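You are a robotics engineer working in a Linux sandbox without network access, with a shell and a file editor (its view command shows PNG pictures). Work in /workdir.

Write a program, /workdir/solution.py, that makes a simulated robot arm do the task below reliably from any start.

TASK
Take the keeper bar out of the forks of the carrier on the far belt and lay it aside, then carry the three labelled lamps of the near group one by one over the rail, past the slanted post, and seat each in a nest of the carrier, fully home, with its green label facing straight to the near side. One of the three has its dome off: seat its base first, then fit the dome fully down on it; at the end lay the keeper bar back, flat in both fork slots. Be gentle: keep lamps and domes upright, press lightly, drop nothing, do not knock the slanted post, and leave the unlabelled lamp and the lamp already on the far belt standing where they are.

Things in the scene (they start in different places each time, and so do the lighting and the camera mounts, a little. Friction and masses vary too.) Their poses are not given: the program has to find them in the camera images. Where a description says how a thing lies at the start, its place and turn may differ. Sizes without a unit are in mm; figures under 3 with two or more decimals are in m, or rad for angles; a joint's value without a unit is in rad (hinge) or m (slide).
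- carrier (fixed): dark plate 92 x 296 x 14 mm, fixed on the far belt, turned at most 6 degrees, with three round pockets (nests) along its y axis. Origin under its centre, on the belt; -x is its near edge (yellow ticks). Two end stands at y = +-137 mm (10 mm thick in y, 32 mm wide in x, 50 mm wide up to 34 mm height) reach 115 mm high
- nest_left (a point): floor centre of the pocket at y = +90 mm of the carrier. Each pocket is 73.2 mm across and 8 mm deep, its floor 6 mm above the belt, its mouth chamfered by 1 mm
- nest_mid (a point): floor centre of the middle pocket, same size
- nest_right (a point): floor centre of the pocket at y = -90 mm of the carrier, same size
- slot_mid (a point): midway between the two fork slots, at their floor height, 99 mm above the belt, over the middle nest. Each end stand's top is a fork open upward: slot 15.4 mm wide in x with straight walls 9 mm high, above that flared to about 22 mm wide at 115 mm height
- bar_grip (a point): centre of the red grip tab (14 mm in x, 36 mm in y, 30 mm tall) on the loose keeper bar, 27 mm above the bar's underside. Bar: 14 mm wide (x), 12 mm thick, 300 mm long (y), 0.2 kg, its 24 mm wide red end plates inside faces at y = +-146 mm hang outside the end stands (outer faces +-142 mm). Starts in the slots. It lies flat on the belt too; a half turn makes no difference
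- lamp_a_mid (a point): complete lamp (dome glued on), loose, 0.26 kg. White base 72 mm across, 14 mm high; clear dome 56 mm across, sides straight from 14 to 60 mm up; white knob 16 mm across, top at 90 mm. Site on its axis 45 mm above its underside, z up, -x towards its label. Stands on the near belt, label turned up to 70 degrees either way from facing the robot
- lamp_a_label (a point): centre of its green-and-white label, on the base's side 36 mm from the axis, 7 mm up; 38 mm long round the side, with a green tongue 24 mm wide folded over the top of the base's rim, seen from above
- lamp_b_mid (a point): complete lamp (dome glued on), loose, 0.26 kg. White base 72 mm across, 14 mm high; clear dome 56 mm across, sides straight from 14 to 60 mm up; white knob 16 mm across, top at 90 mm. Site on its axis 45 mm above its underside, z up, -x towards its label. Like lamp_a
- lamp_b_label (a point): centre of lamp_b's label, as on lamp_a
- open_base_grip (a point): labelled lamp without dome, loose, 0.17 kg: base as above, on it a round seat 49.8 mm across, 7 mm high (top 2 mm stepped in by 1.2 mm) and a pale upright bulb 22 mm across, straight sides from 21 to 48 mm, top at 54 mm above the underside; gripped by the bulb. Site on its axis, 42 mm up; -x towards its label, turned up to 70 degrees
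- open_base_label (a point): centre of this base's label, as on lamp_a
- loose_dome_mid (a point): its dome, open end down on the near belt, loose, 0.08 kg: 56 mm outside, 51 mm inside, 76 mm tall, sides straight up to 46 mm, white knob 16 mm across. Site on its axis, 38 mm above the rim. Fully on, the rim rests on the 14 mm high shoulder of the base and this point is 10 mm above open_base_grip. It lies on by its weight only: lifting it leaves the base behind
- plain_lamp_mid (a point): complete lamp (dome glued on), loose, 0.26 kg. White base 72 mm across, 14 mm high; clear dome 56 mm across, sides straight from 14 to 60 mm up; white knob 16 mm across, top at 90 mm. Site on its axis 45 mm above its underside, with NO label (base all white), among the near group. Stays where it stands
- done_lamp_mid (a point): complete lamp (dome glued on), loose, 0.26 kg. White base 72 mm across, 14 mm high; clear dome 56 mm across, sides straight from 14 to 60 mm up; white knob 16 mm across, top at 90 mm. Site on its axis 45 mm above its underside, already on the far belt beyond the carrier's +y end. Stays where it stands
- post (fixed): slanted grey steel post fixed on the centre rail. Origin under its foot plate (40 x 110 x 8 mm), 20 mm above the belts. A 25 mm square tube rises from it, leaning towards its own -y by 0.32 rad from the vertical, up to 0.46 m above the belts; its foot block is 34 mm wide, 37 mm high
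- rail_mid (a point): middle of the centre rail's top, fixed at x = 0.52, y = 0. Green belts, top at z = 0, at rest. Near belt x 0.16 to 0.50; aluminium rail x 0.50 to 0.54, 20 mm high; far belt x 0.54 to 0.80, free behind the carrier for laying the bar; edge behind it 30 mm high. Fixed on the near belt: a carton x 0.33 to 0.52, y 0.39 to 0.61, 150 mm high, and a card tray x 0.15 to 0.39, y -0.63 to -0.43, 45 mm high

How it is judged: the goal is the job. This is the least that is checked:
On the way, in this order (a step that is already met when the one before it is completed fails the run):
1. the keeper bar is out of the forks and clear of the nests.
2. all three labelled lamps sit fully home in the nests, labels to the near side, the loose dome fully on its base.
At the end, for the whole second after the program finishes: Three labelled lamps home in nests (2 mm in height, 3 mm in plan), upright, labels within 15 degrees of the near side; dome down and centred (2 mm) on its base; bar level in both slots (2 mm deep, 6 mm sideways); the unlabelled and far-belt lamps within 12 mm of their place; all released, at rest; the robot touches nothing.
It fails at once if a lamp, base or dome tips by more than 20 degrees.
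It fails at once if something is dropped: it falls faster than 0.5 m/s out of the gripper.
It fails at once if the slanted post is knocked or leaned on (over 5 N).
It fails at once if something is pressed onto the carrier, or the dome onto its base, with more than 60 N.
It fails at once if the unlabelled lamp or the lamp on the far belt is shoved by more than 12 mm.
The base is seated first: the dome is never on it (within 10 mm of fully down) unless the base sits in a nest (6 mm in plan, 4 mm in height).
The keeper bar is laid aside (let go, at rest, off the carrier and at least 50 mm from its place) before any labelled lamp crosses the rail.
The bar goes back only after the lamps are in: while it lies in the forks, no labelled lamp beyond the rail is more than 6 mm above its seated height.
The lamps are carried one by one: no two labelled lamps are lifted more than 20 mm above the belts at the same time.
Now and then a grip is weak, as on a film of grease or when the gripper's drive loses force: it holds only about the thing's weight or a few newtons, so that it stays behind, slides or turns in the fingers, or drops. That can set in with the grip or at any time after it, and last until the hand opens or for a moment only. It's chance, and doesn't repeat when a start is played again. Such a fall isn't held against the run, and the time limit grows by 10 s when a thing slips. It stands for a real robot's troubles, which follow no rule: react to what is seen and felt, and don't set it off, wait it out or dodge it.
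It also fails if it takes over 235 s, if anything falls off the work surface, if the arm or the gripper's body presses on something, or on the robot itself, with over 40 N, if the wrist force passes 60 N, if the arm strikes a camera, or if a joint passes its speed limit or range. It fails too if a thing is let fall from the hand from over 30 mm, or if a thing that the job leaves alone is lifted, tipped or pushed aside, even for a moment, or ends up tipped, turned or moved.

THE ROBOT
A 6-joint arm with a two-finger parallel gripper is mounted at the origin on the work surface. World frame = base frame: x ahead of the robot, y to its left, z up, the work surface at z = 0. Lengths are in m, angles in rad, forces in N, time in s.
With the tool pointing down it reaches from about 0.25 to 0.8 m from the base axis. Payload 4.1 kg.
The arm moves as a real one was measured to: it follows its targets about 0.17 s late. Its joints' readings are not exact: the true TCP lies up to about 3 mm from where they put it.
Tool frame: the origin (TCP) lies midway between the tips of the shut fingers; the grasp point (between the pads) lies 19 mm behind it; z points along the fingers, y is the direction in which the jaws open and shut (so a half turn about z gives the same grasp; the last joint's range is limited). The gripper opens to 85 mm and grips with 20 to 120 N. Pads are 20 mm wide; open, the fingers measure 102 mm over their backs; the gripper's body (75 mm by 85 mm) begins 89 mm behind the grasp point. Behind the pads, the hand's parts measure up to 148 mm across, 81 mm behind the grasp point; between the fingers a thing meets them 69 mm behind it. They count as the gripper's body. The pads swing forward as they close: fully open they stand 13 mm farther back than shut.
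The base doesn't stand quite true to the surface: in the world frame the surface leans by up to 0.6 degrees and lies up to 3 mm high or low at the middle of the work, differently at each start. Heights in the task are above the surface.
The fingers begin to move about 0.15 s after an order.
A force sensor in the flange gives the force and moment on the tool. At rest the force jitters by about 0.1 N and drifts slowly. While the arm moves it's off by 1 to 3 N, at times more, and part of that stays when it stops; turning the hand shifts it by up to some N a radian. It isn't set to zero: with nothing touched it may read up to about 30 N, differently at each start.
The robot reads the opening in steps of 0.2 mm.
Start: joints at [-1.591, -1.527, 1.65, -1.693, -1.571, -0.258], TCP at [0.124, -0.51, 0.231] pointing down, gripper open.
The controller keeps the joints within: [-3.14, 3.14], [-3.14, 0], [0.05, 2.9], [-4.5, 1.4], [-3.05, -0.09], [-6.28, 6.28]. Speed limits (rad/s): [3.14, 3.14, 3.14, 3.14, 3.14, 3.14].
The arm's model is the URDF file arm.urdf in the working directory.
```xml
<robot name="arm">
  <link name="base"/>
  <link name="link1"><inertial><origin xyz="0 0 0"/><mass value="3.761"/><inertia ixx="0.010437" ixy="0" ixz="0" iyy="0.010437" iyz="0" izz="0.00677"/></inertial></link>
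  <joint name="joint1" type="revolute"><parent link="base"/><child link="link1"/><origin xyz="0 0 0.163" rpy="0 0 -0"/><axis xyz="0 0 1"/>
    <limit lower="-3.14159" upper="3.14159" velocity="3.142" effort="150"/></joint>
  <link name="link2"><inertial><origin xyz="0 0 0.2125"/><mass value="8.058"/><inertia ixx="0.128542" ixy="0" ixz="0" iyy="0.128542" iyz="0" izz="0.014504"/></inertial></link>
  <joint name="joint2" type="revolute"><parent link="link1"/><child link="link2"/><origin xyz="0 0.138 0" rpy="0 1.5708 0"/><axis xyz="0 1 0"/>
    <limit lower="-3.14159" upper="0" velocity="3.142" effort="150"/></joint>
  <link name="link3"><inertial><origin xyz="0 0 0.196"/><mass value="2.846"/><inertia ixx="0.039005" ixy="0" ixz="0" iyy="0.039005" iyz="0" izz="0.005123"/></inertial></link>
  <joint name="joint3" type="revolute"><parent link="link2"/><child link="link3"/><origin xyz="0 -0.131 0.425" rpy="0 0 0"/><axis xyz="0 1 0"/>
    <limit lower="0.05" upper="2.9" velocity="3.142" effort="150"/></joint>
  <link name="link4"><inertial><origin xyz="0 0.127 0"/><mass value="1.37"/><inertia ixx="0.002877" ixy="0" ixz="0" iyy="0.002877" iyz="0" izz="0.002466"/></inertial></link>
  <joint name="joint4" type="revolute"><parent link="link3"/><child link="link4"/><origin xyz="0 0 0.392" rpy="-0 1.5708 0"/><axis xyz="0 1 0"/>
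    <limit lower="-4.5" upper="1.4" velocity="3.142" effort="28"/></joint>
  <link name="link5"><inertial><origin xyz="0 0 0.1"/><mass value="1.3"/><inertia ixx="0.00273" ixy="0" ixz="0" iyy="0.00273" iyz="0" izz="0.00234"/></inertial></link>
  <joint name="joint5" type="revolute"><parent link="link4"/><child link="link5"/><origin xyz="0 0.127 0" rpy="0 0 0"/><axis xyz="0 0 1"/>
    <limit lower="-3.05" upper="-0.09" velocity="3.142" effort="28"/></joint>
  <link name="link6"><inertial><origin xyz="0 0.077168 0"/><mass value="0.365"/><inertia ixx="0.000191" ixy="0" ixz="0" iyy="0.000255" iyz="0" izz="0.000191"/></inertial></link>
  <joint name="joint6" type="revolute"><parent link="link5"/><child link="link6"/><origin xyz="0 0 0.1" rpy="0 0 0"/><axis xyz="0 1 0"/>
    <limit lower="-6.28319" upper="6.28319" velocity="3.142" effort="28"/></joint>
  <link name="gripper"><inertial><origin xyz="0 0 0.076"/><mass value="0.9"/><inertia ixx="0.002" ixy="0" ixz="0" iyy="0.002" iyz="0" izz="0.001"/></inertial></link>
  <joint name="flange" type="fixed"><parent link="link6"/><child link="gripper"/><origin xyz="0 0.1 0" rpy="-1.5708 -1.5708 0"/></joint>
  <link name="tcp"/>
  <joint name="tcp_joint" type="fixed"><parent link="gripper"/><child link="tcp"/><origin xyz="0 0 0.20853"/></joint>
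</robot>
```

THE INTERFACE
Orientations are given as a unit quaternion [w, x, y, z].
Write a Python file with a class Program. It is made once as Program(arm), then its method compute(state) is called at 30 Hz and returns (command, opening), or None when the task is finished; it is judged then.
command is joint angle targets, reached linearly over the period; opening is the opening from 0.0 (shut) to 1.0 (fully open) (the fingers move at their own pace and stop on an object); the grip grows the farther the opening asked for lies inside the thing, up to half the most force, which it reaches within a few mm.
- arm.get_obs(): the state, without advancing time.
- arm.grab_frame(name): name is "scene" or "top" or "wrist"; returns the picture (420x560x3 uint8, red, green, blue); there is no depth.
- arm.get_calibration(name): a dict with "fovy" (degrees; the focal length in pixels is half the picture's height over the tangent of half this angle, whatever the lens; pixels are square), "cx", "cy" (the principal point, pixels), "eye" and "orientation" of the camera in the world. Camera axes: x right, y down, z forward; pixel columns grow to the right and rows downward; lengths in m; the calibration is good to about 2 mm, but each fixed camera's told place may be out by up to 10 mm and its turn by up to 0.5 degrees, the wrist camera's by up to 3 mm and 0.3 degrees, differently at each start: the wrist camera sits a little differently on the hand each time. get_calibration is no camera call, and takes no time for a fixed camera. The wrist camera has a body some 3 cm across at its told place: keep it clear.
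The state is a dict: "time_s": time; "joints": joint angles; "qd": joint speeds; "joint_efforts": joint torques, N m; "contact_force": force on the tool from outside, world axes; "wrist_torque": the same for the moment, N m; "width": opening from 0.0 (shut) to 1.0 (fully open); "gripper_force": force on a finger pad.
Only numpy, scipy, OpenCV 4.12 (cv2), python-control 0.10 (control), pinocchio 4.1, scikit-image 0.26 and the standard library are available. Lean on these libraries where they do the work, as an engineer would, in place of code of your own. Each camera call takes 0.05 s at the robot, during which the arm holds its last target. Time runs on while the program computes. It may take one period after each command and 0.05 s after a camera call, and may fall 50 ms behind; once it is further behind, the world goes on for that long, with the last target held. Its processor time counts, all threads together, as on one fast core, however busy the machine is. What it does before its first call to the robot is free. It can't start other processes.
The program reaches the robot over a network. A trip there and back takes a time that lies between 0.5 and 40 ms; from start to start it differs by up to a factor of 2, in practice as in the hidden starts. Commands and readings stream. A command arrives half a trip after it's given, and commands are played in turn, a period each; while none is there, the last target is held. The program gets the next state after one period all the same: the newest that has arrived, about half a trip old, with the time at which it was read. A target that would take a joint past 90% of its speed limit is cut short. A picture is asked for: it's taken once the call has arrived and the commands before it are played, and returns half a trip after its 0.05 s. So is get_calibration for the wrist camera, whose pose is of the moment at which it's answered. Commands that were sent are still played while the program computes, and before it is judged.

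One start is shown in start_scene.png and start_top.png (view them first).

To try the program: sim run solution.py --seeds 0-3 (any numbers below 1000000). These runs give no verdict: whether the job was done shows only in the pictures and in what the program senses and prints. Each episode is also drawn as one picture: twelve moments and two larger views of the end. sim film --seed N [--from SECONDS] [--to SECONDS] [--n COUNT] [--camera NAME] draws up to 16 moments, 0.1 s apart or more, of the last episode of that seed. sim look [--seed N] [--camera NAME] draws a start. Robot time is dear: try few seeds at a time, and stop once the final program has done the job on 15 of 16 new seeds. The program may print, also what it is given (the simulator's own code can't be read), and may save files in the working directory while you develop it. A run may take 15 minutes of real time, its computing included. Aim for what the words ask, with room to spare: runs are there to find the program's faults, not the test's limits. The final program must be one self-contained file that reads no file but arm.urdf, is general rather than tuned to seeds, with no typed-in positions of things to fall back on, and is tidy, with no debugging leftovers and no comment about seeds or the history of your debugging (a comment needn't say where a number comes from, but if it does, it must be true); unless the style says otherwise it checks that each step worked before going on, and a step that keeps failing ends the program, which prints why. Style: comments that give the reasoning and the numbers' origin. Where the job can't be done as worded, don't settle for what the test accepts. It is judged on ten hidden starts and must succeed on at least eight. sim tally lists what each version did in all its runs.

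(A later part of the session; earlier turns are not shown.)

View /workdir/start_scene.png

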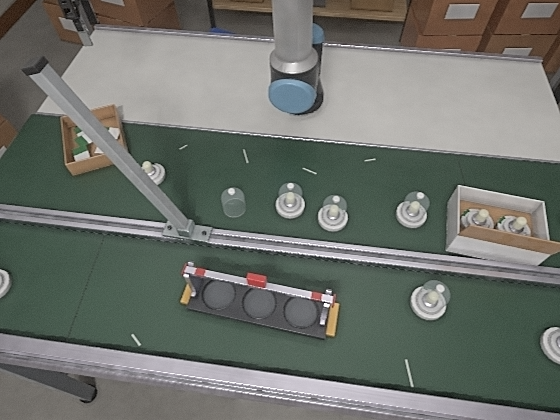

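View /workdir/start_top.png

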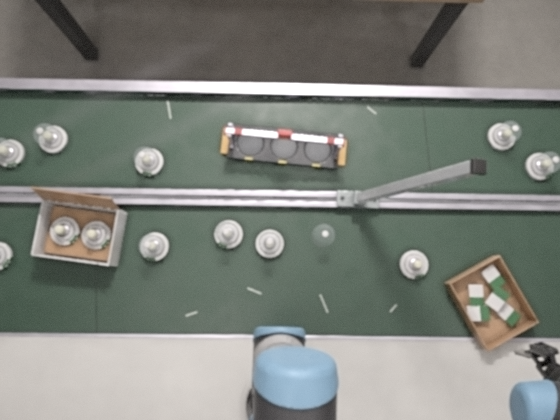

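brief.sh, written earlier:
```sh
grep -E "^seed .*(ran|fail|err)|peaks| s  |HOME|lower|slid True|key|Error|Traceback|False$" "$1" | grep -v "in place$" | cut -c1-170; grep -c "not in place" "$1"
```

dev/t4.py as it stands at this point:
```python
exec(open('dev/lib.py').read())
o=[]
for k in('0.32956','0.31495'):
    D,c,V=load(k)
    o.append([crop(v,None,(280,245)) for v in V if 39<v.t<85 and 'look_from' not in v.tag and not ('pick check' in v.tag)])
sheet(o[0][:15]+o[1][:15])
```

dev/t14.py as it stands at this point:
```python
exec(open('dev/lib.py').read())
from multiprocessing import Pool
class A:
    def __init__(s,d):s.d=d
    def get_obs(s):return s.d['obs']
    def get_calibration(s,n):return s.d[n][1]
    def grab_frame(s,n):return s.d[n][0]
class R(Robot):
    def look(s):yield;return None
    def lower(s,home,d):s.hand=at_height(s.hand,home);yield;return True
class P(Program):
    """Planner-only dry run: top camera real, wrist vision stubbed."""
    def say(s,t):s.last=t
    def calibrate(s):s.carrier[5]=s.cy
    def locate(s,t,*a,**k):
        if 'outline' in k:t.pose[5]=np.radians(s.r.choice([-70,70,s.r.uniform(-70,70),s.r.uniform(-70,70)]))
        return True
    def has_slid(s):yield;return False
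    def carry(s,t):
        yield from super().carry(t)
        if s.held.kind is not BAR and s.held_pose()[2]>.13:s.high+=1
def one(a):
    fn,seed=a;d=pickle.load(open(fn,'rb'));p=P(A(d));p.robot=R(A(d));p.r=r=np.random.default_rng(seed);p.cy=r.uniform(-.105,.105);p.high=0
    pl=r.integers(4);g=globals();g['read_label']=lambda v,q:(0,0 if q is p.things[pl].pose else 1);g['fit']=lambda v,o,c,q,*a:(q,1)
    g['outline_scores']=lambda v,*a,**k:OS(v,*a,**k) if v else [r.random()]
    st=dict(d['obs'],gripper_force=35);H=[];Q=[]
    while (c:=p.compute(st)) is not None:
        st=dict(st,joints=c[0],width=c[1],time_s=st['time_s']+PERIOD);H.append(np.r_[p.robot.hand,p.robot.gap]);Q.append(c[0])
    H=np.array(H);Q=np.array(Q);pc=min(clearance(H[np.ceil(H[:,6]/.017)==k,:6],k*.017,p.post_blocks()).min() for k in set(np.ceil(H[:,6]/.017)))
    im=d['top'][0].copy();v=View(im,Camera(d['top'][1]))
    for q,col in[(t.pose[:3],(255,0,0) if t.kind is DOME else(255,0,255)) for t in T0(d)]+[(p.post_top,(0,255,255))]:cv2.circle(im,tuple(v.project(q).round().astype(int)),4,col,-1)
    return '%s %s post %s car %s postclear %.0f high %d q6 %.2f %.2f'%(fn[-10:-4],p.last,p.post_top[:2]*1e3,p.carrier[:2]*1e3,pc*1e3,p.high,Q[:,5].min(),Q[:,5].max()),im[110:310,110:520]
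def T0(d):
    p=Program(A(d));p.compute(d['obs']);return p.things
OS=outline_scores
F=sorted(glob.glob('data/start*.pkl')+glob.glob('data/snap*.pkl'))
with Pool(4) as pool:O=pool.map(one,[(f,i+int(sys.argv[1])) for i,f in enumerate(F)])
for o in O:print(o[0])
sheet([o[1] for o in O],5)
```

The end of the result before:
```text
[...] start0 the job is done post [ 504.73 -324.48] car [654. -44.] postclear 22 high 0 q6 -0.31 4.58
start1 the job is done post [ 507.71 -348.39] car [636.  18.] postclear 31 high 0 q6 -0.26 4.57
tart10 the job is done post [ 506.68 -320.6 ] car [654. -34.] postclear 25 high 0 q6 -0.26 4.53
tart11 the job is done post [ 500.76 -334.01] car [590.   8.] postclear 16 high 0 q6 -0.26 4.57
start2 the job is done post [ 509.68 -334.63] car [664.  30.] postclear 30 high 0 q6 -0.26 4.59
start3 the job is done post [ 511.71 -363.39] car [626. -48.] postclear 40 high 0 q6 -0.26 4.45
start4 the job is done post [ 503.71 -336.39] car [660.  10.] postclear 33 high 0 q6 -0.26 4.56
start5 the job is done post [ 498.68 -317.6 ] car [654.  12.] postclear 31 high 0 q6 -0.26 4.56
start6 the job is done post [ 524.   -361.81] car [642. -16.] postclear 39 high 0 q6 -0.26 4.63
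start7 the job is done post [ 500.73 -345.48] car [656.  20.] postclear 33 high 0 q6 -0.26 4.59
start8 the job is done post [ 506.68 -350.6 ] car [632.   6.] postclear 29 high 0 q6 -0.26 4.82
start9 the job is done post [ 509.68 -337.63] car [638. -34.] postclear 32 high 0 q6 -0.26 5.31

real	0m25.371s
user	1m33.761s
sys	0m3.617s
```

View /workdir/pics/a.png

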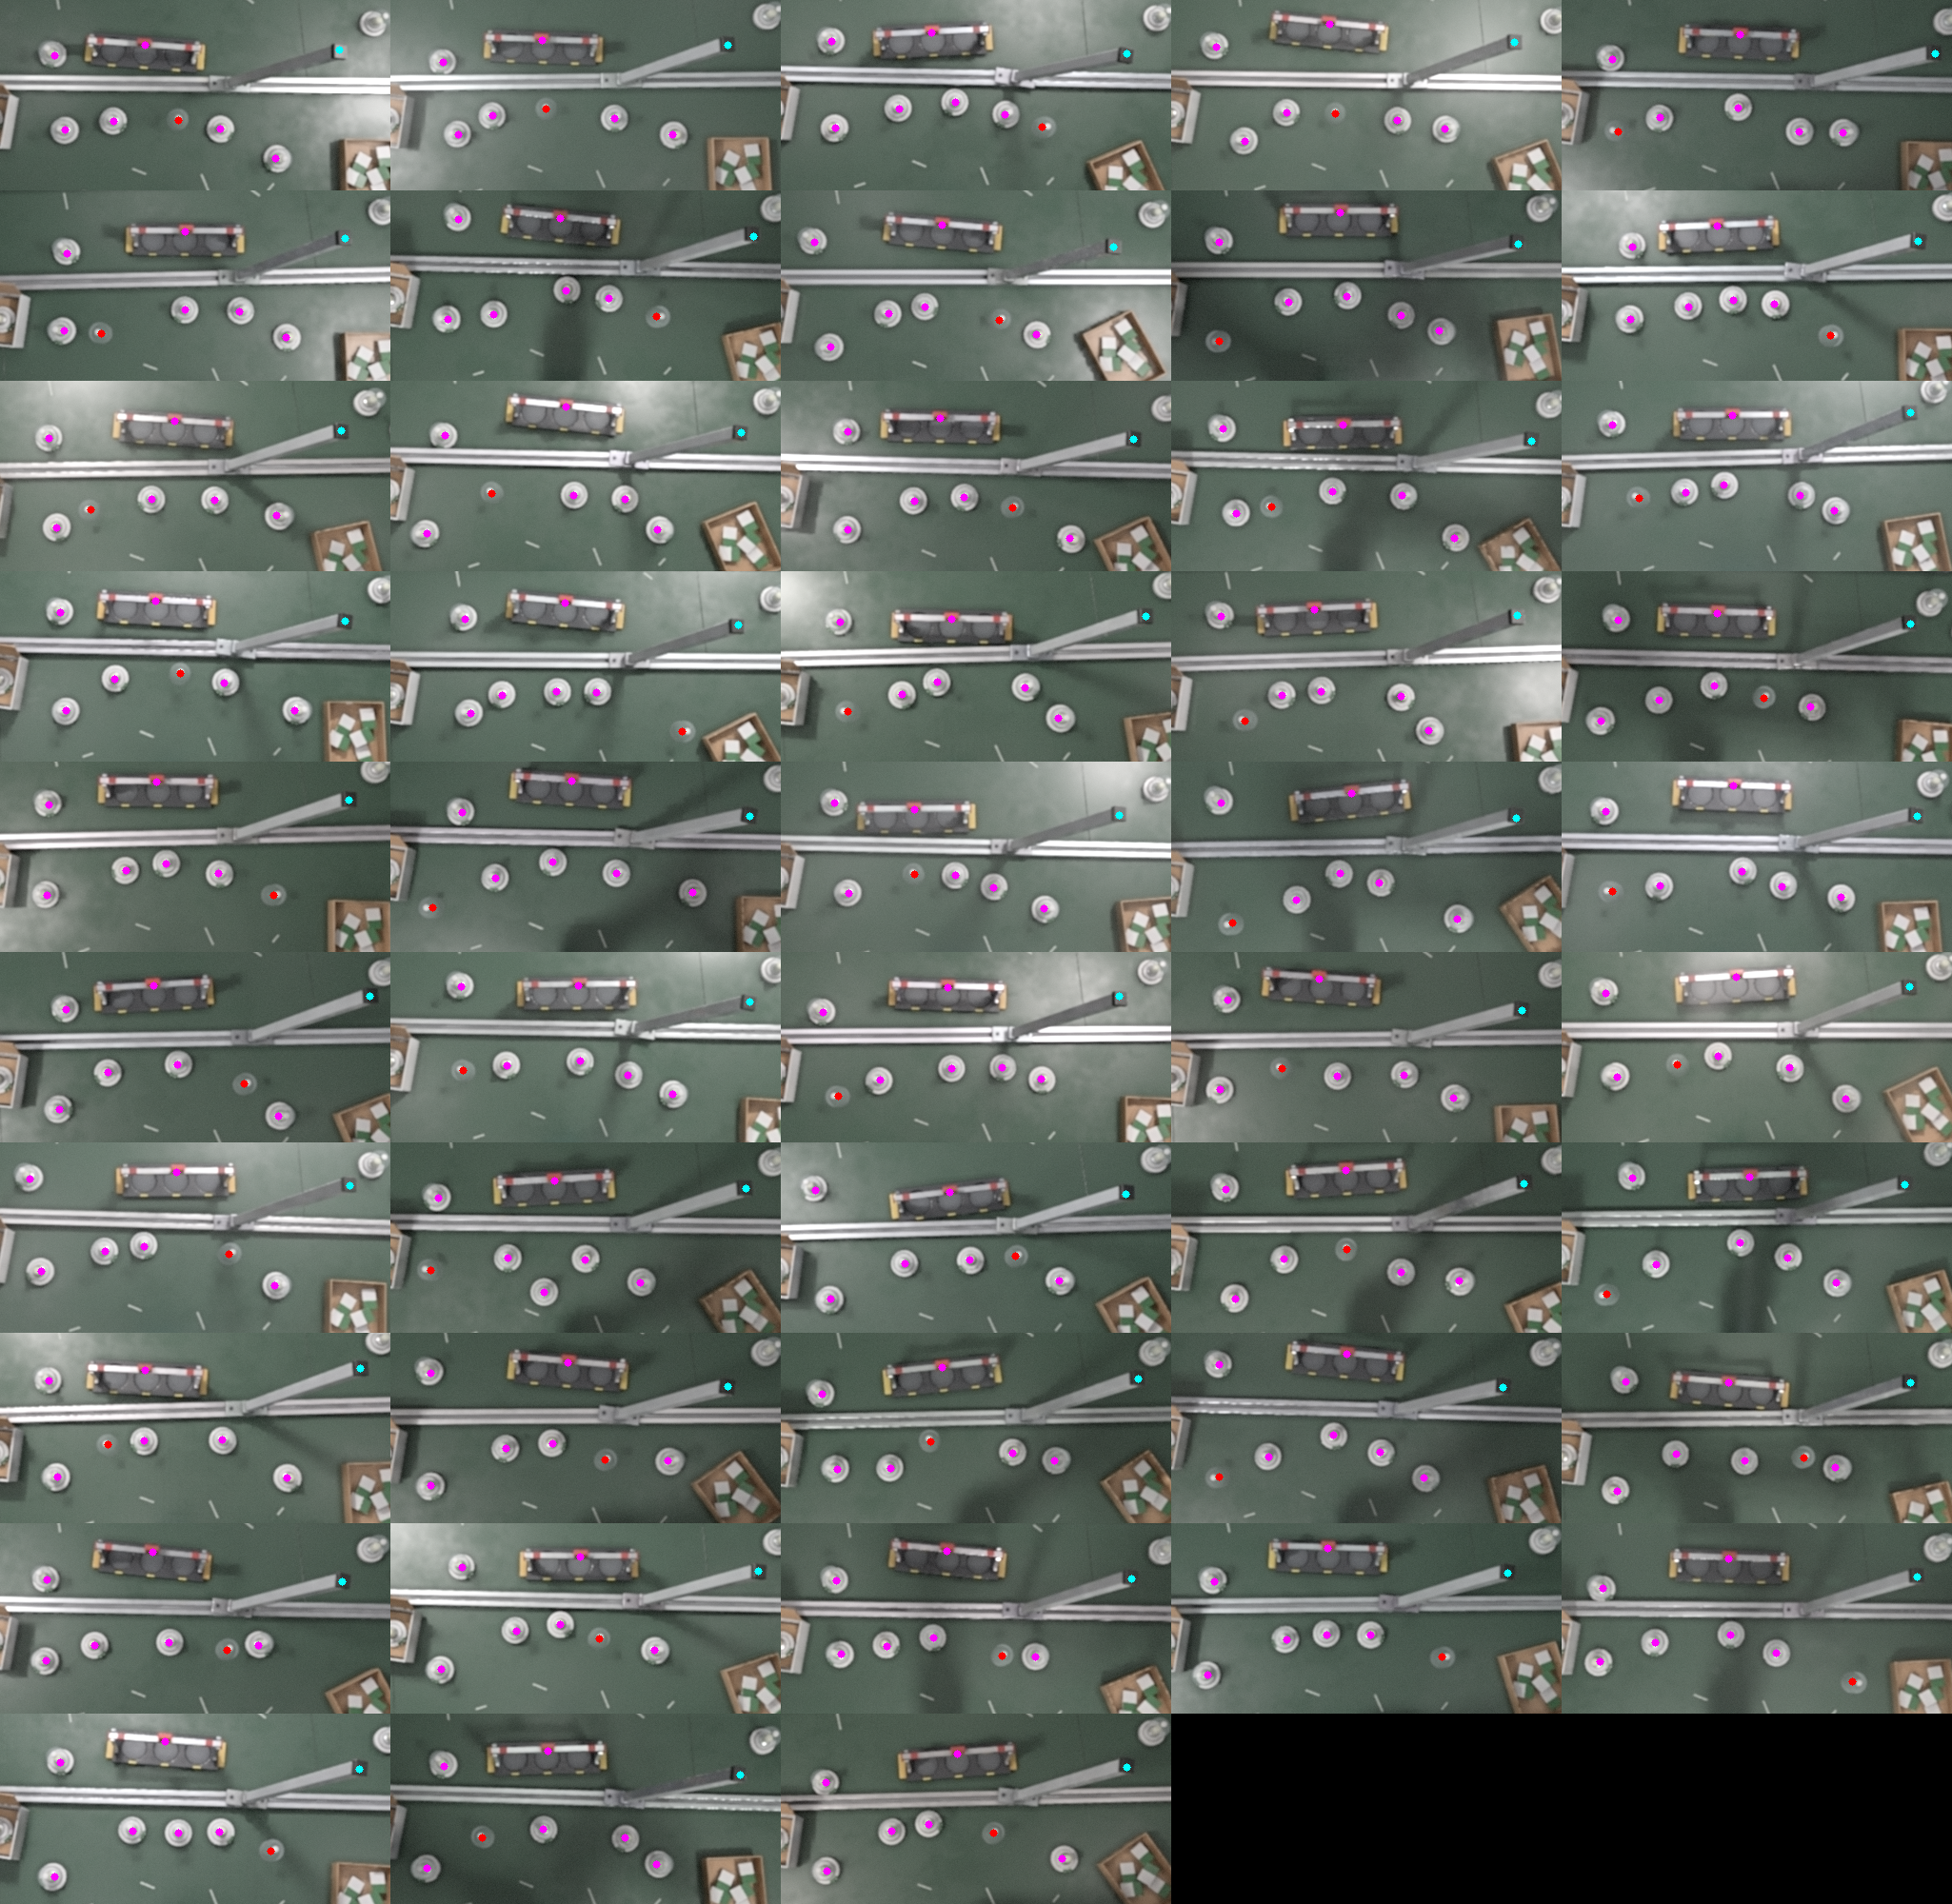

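```bash
cd /workdir; cat > dev/t15.py <<'E'
exec(open('dev/lib.py').read())
x,y,yaw=grid(RAIL_X+np.arange(-0.02,0.021,0.004),np.arange(-0.36,0.0,0.003),np.radians(np.arange(-24,25,2))).T
lean=np.tan(POST_LEAN)*bearing(yaw-np.pi/2)+EZ
axis=np.c_[x,y,np.full_like(x,.02)][:,None]+lean[:,None]*np.linspace(.16,.44,8)[:,None];end=axis[:,-1:]+.005*np.array([-EX,EX]);R=[]
for fn in sorted(glob.glob('data/start*.pkl')+glob.glob('data/snap*.pkl')):
    d=pickle.load(open(fn,'rb'));v=View(d['top'][0],Camera(d['top'][1]))
    S=lambda ch,P:np.vstack([v.sample(ch,p) for p in np.array_split(P,4)])
    E=[(S('green',P+.018*o)-S('green',P+.008*o),np.log((S('grey',P+.018*o)+20)/(S('grey',P+.008*o)+20))) for P,o in((axis,EX),(axis,-EX),(end,-EY))]
    ref=find_post_top(v);far=np.linalg.norm(axis[:,-1]-ref,axis=1)>.02;r=[]
    for f in(lambda g,l:g.mean(1),lambda g,l:(g+.1*abs(l)).mean(1),lambda g,l:np.tanh(g/.05).mean(1),lambda g,l:np.tanh((g+.05*abs(l))/.06).mean(1),lambda g,l:(g+.05*abs(l)).min(1)):
        s=np.maximum([f(*e) for e in E],0).prod(0);r+=[s[far].max()/s[~far].max(),np.linalg.norm(axis[s.argmax(),-1]-ref)*1e3]
    R.append(r)
print(np.sort(R,0)[-5:])
E
python3 dev/t15.py; sim run dev/logged.py --seeds 12,26,34,38,41,46 > data/o4.txt; sh dev/brief.sh data/o4.txt; tail -7 data/o4.txt; python3 - <<'E'
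import pickle,glob
F=sorted(glob.glob('data/snap*.pkl'))
for i in(14,22,26,29,34):print(i,'%.5f'%pickle.load(open(F[i],'rb'))['top'][1]['eye'][0])
E
```

```text
[[  0.51   0.     1.13  32.51   0.61   4.     0.72   4.34   0.64   8.87]
 [  0.64   0.     1.13 183.06   0.61   4.     0.81   6.28   0.95  10.18]
 [  0.69   0.     1.46 186.21   0.62   5.13   0.83   6.38   1.05  69.38]
 [  0.7    0.     1.58 192.26   0.62   6.3    0.87   6.46   1.07 197.81]
 [  0.7    0.     2.02 229.6    0.74   6.38   1.    32.87   2.93 229.55]]
seed 12: ran (147.97 s, 3.32 s of it while the program computed)
  peaks (forces smoothed over 0.04 s; joint_speed as a share of its limit): {'wrist_N': 7.47, 'joint_speed': 0.64}
          lower True -0.79 [0. 0.]
          lower True -0.61 [0. 0.]
          HOME lamp True [-0.12  0.13 -0.9  -1.56  6.87 -5.53]
      59.8 s  open base: the grip is down to 5.1 N
          HOME open base False [-212.11 -209.77   -5.63    1.83    8.87 1041.66]
          HOME open base False [-212.1  -209.77   -5.65    1.87    8.35 1041.66]
          slid True [ 0.83 -0.37  5.88] 0.29
      69.0 s  open base: it slides in the fingers
          lower True -3.51 [0. 0.]
          HOME open base False [-212.36 -209.61   -5.45   20.78   33.05 1024.21]
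          HOME open base False [-212.2  -209.73   -5.55    1.76    8.36 1041.66]
          lower True 0.02 [0. 0.]
          HOME open base True [-0.39 -0.15  0.08 -0.19 -0.43 -5.53]
          lower True -0.18 [0. 0.]
          HOME dome True [ 0.1   0.49 -0.79 11.56  2.84 -0.  ]
          lower True 0.34 [0. 0.]
          HOME lamp True [ -0.41   0.4   -0.43   1.14   7.08 -40.44]
          lower True 0.12 [0. 0.]
          HOME bar True [ 0.22  0.09 -0.2   0.31  0.38 -0.07]
     146.5 s  the job is done
    key 0.30187
seed 26: ran (139.45 s, 3.22 s of it while the program computed)
  peaks (forces smoothed over 0.04 s; joint_speed as a share of its limit): {'wrist_N': 7.5, 'joint_speed': 0.64}
          lower True -1.07 [0. 0.]
          lower True -0.73 [0. 0.]
          HOME lamp True [-0.23 -0.05 -1.22 -4.29  2.03 44.06]
          lower True -0.01 [0. 0.]
          HOME lamp True [ -0.47  -0.02  -0.4    2.87   6.84 -25.75]
          lower True 0.46 [0. 0.]
          HOME open base True [ 0.14  0.63 -0.42 -0.22  0.19  9.15]
          lower True -0.38 [0. 0.]
          HOME dome True [ 0.54  0.32 -0.51  4.31 -7.3  -0.01]
     116.1 s  bar: the grip is down to 5.5 N
          HOME bar False [ 98.88   4.13 -99.95  -1.39   1.82   8.85]
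          HOME bar False [ 98.91   4.15 -99.96  -1.4    0.46   8.81]
          lower True -0.17 [0. 0.]
          HOME bar True [ 0.09  0.07 -0.41 -0.7   2.62  2.1 ]
     138.0 s  the job is done
    key 0.32814
seed 34: ran (154.94 s, 4.12 s of it while the program computed)
  peaks (forces smoothed over 0.04 s; joint_speed as a share of its limit): {'wrist_N': 10.32, 'joint_speed': 0.57}
      19.7 s  bar: the grip is down to 9.9 N
          lower True -3.52 [0. 0.]
          slid True [-0.04 -0.8  -2.03] 0.67
      32.3 s  bar: it slides in the fingers
          lower True 1.91 [-0.28  0.  ]
          lower True -1.34 [0. 0.]
          lower True -0.51 [0. 0.]
          HOME lamp True [-0.29  0.27 -1.32  0.93  8.18  4.53]
          lower True -0.09 [0. 0.]
          HOME open base True [-0.14 -0.41 -0.53 -0.11  0.03  4.53]
          lower True -0.55 [0. 0.]
          HOME dome True [ 0.02  0.16 -1.04  8.22  1.84 -0.01]
          lower True -0.98 [0. 0.]
          HOME lamp True [ -0.38   0.28  -1.74   9.94   7.9  -47.83]
          lower True -0.6 [0. 0.]
          HOME bar True [ 0.35  0.11 -0.65 -1.77  0.43  3.29]
     153.5 s  the job is done
    key 0.30335
seed 38: ran (130.05 s, 2.05 s of it while the program computed)
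  peaks (forces smoothed over 0.04 s; joint_speed as a share of its limit): {'wrist_N': 5.9, 'joint_speed': 0.57}
          lower True -0.31 [0. 0.]
          lower True 0.64 [0. 0.]
          HOME lamp True [-0.18  0.05 -0.27 -4.22  5.33 26.43]
          lower True 0.2 [0. 0.]
          HOME open base True [ 0.24  0.55 -0.15 -0.08  0.56  8.98]
          lower True -0.23 [0. 0.]
          HOME dome True [-0.56  0.43 -1.16  1.82 13.81 -0.  ]
          lower True 0.21 [0. 0.]
          HOME lamp True [-0.44 -0.11 -0.44 -5.46  7.33 -8.48]
          lower True 0.31 [0. 0.]
          HOME bar True [-0.39 -0.09  0.45 -1.53  0.25  3.88]
     128.6 s  the job is done
    key 0.29480
seed 41: ran (130.55 s, 2.19 s of it while the program computed)
  peaks (forces smoothed over 0.04 s; joint_speed as a share of its limit): {'wrist_N': 5.96, 'joint_speed': 0.57}
          lower True -1.25 [0. 0.]
          lower True -0.08 [0. 0.]
          HOME open base True [ 0.24  0.65 -1.17 -0.13  0.22  4.15]
          lower True -0.61 [0. 0.]
          HOME dome True [-0.18 -0.04 -1.6  -5.97  4.51 -0.02]
          lower True 0.08 [0. 0.]
          HOME lamp True [ -0.29   0.21  -1.26  -4.5   10.22 -13.3 ]
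          lower True -1.09 [0. 0.]
          HOME lamp True [-0.29  0.1  -1.58 -3.84  5.81 21.61]
          lower True -0.04 [0. 0.]
          HOME bar True [-0.12 -0.03 -0.16  2.11  0.9   1.57]
     129.1 s  the job is done
    key 0.28733
seed 46: ran (130.98 s, 1.92 s of it while the program computed)
  peaks (forces smoothed over 0.04 s; joint_speed as a share of its limit): {'wrist_N': 6.94, 'joint_speed': 0.57}
          lower True -0.41 [0. 0.]
          lower True -0.23 [0. 0.]
          HOME lamp True [  0.04   0.04  -0.78  -3.16  -2.14 -59.17]
          lower True 0.51 [0. 0.]
          HOME open base True [ 0.19  0.5  -0.12 -0.15  0.2  -6.81]
          lower True -0.73 [0. 0.]
          HOME dome True [  0.44  -0.3   -0.53 -10.08  -7.29   0.01]
          lower True -0.66 [0. 0.]
          HOME lamp True [ 0.17  0.04 -1.13 -9.39 -1.19 45.55]
          lower True -0.28 [0. 0.]
          HOME bar True [ 0.01 -0.05 -0.09  0.07 -0.13  1.6 ]
     129.5 s  the job is done
    key 0.31083
5
seed 12 drawn, picture: /workdir/pics/film_82_12.png
seed 26 drawn, picture: /workdir/pics/film_82_26.png
seed 34 drawn, picture: /workdir/pics/film_82_34.png
seed 38 drawn, picture: /workdir/pics/film_82_38.png
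seed 41 drawn, picture: /workdir/pics/film_82_41.png
seed 46 drawn, picture: /workdir/pics/film_82_46.png
6 run
14 0.30965
22 0.30335
26 0.29480
29 0.28733
34 0.31083
```

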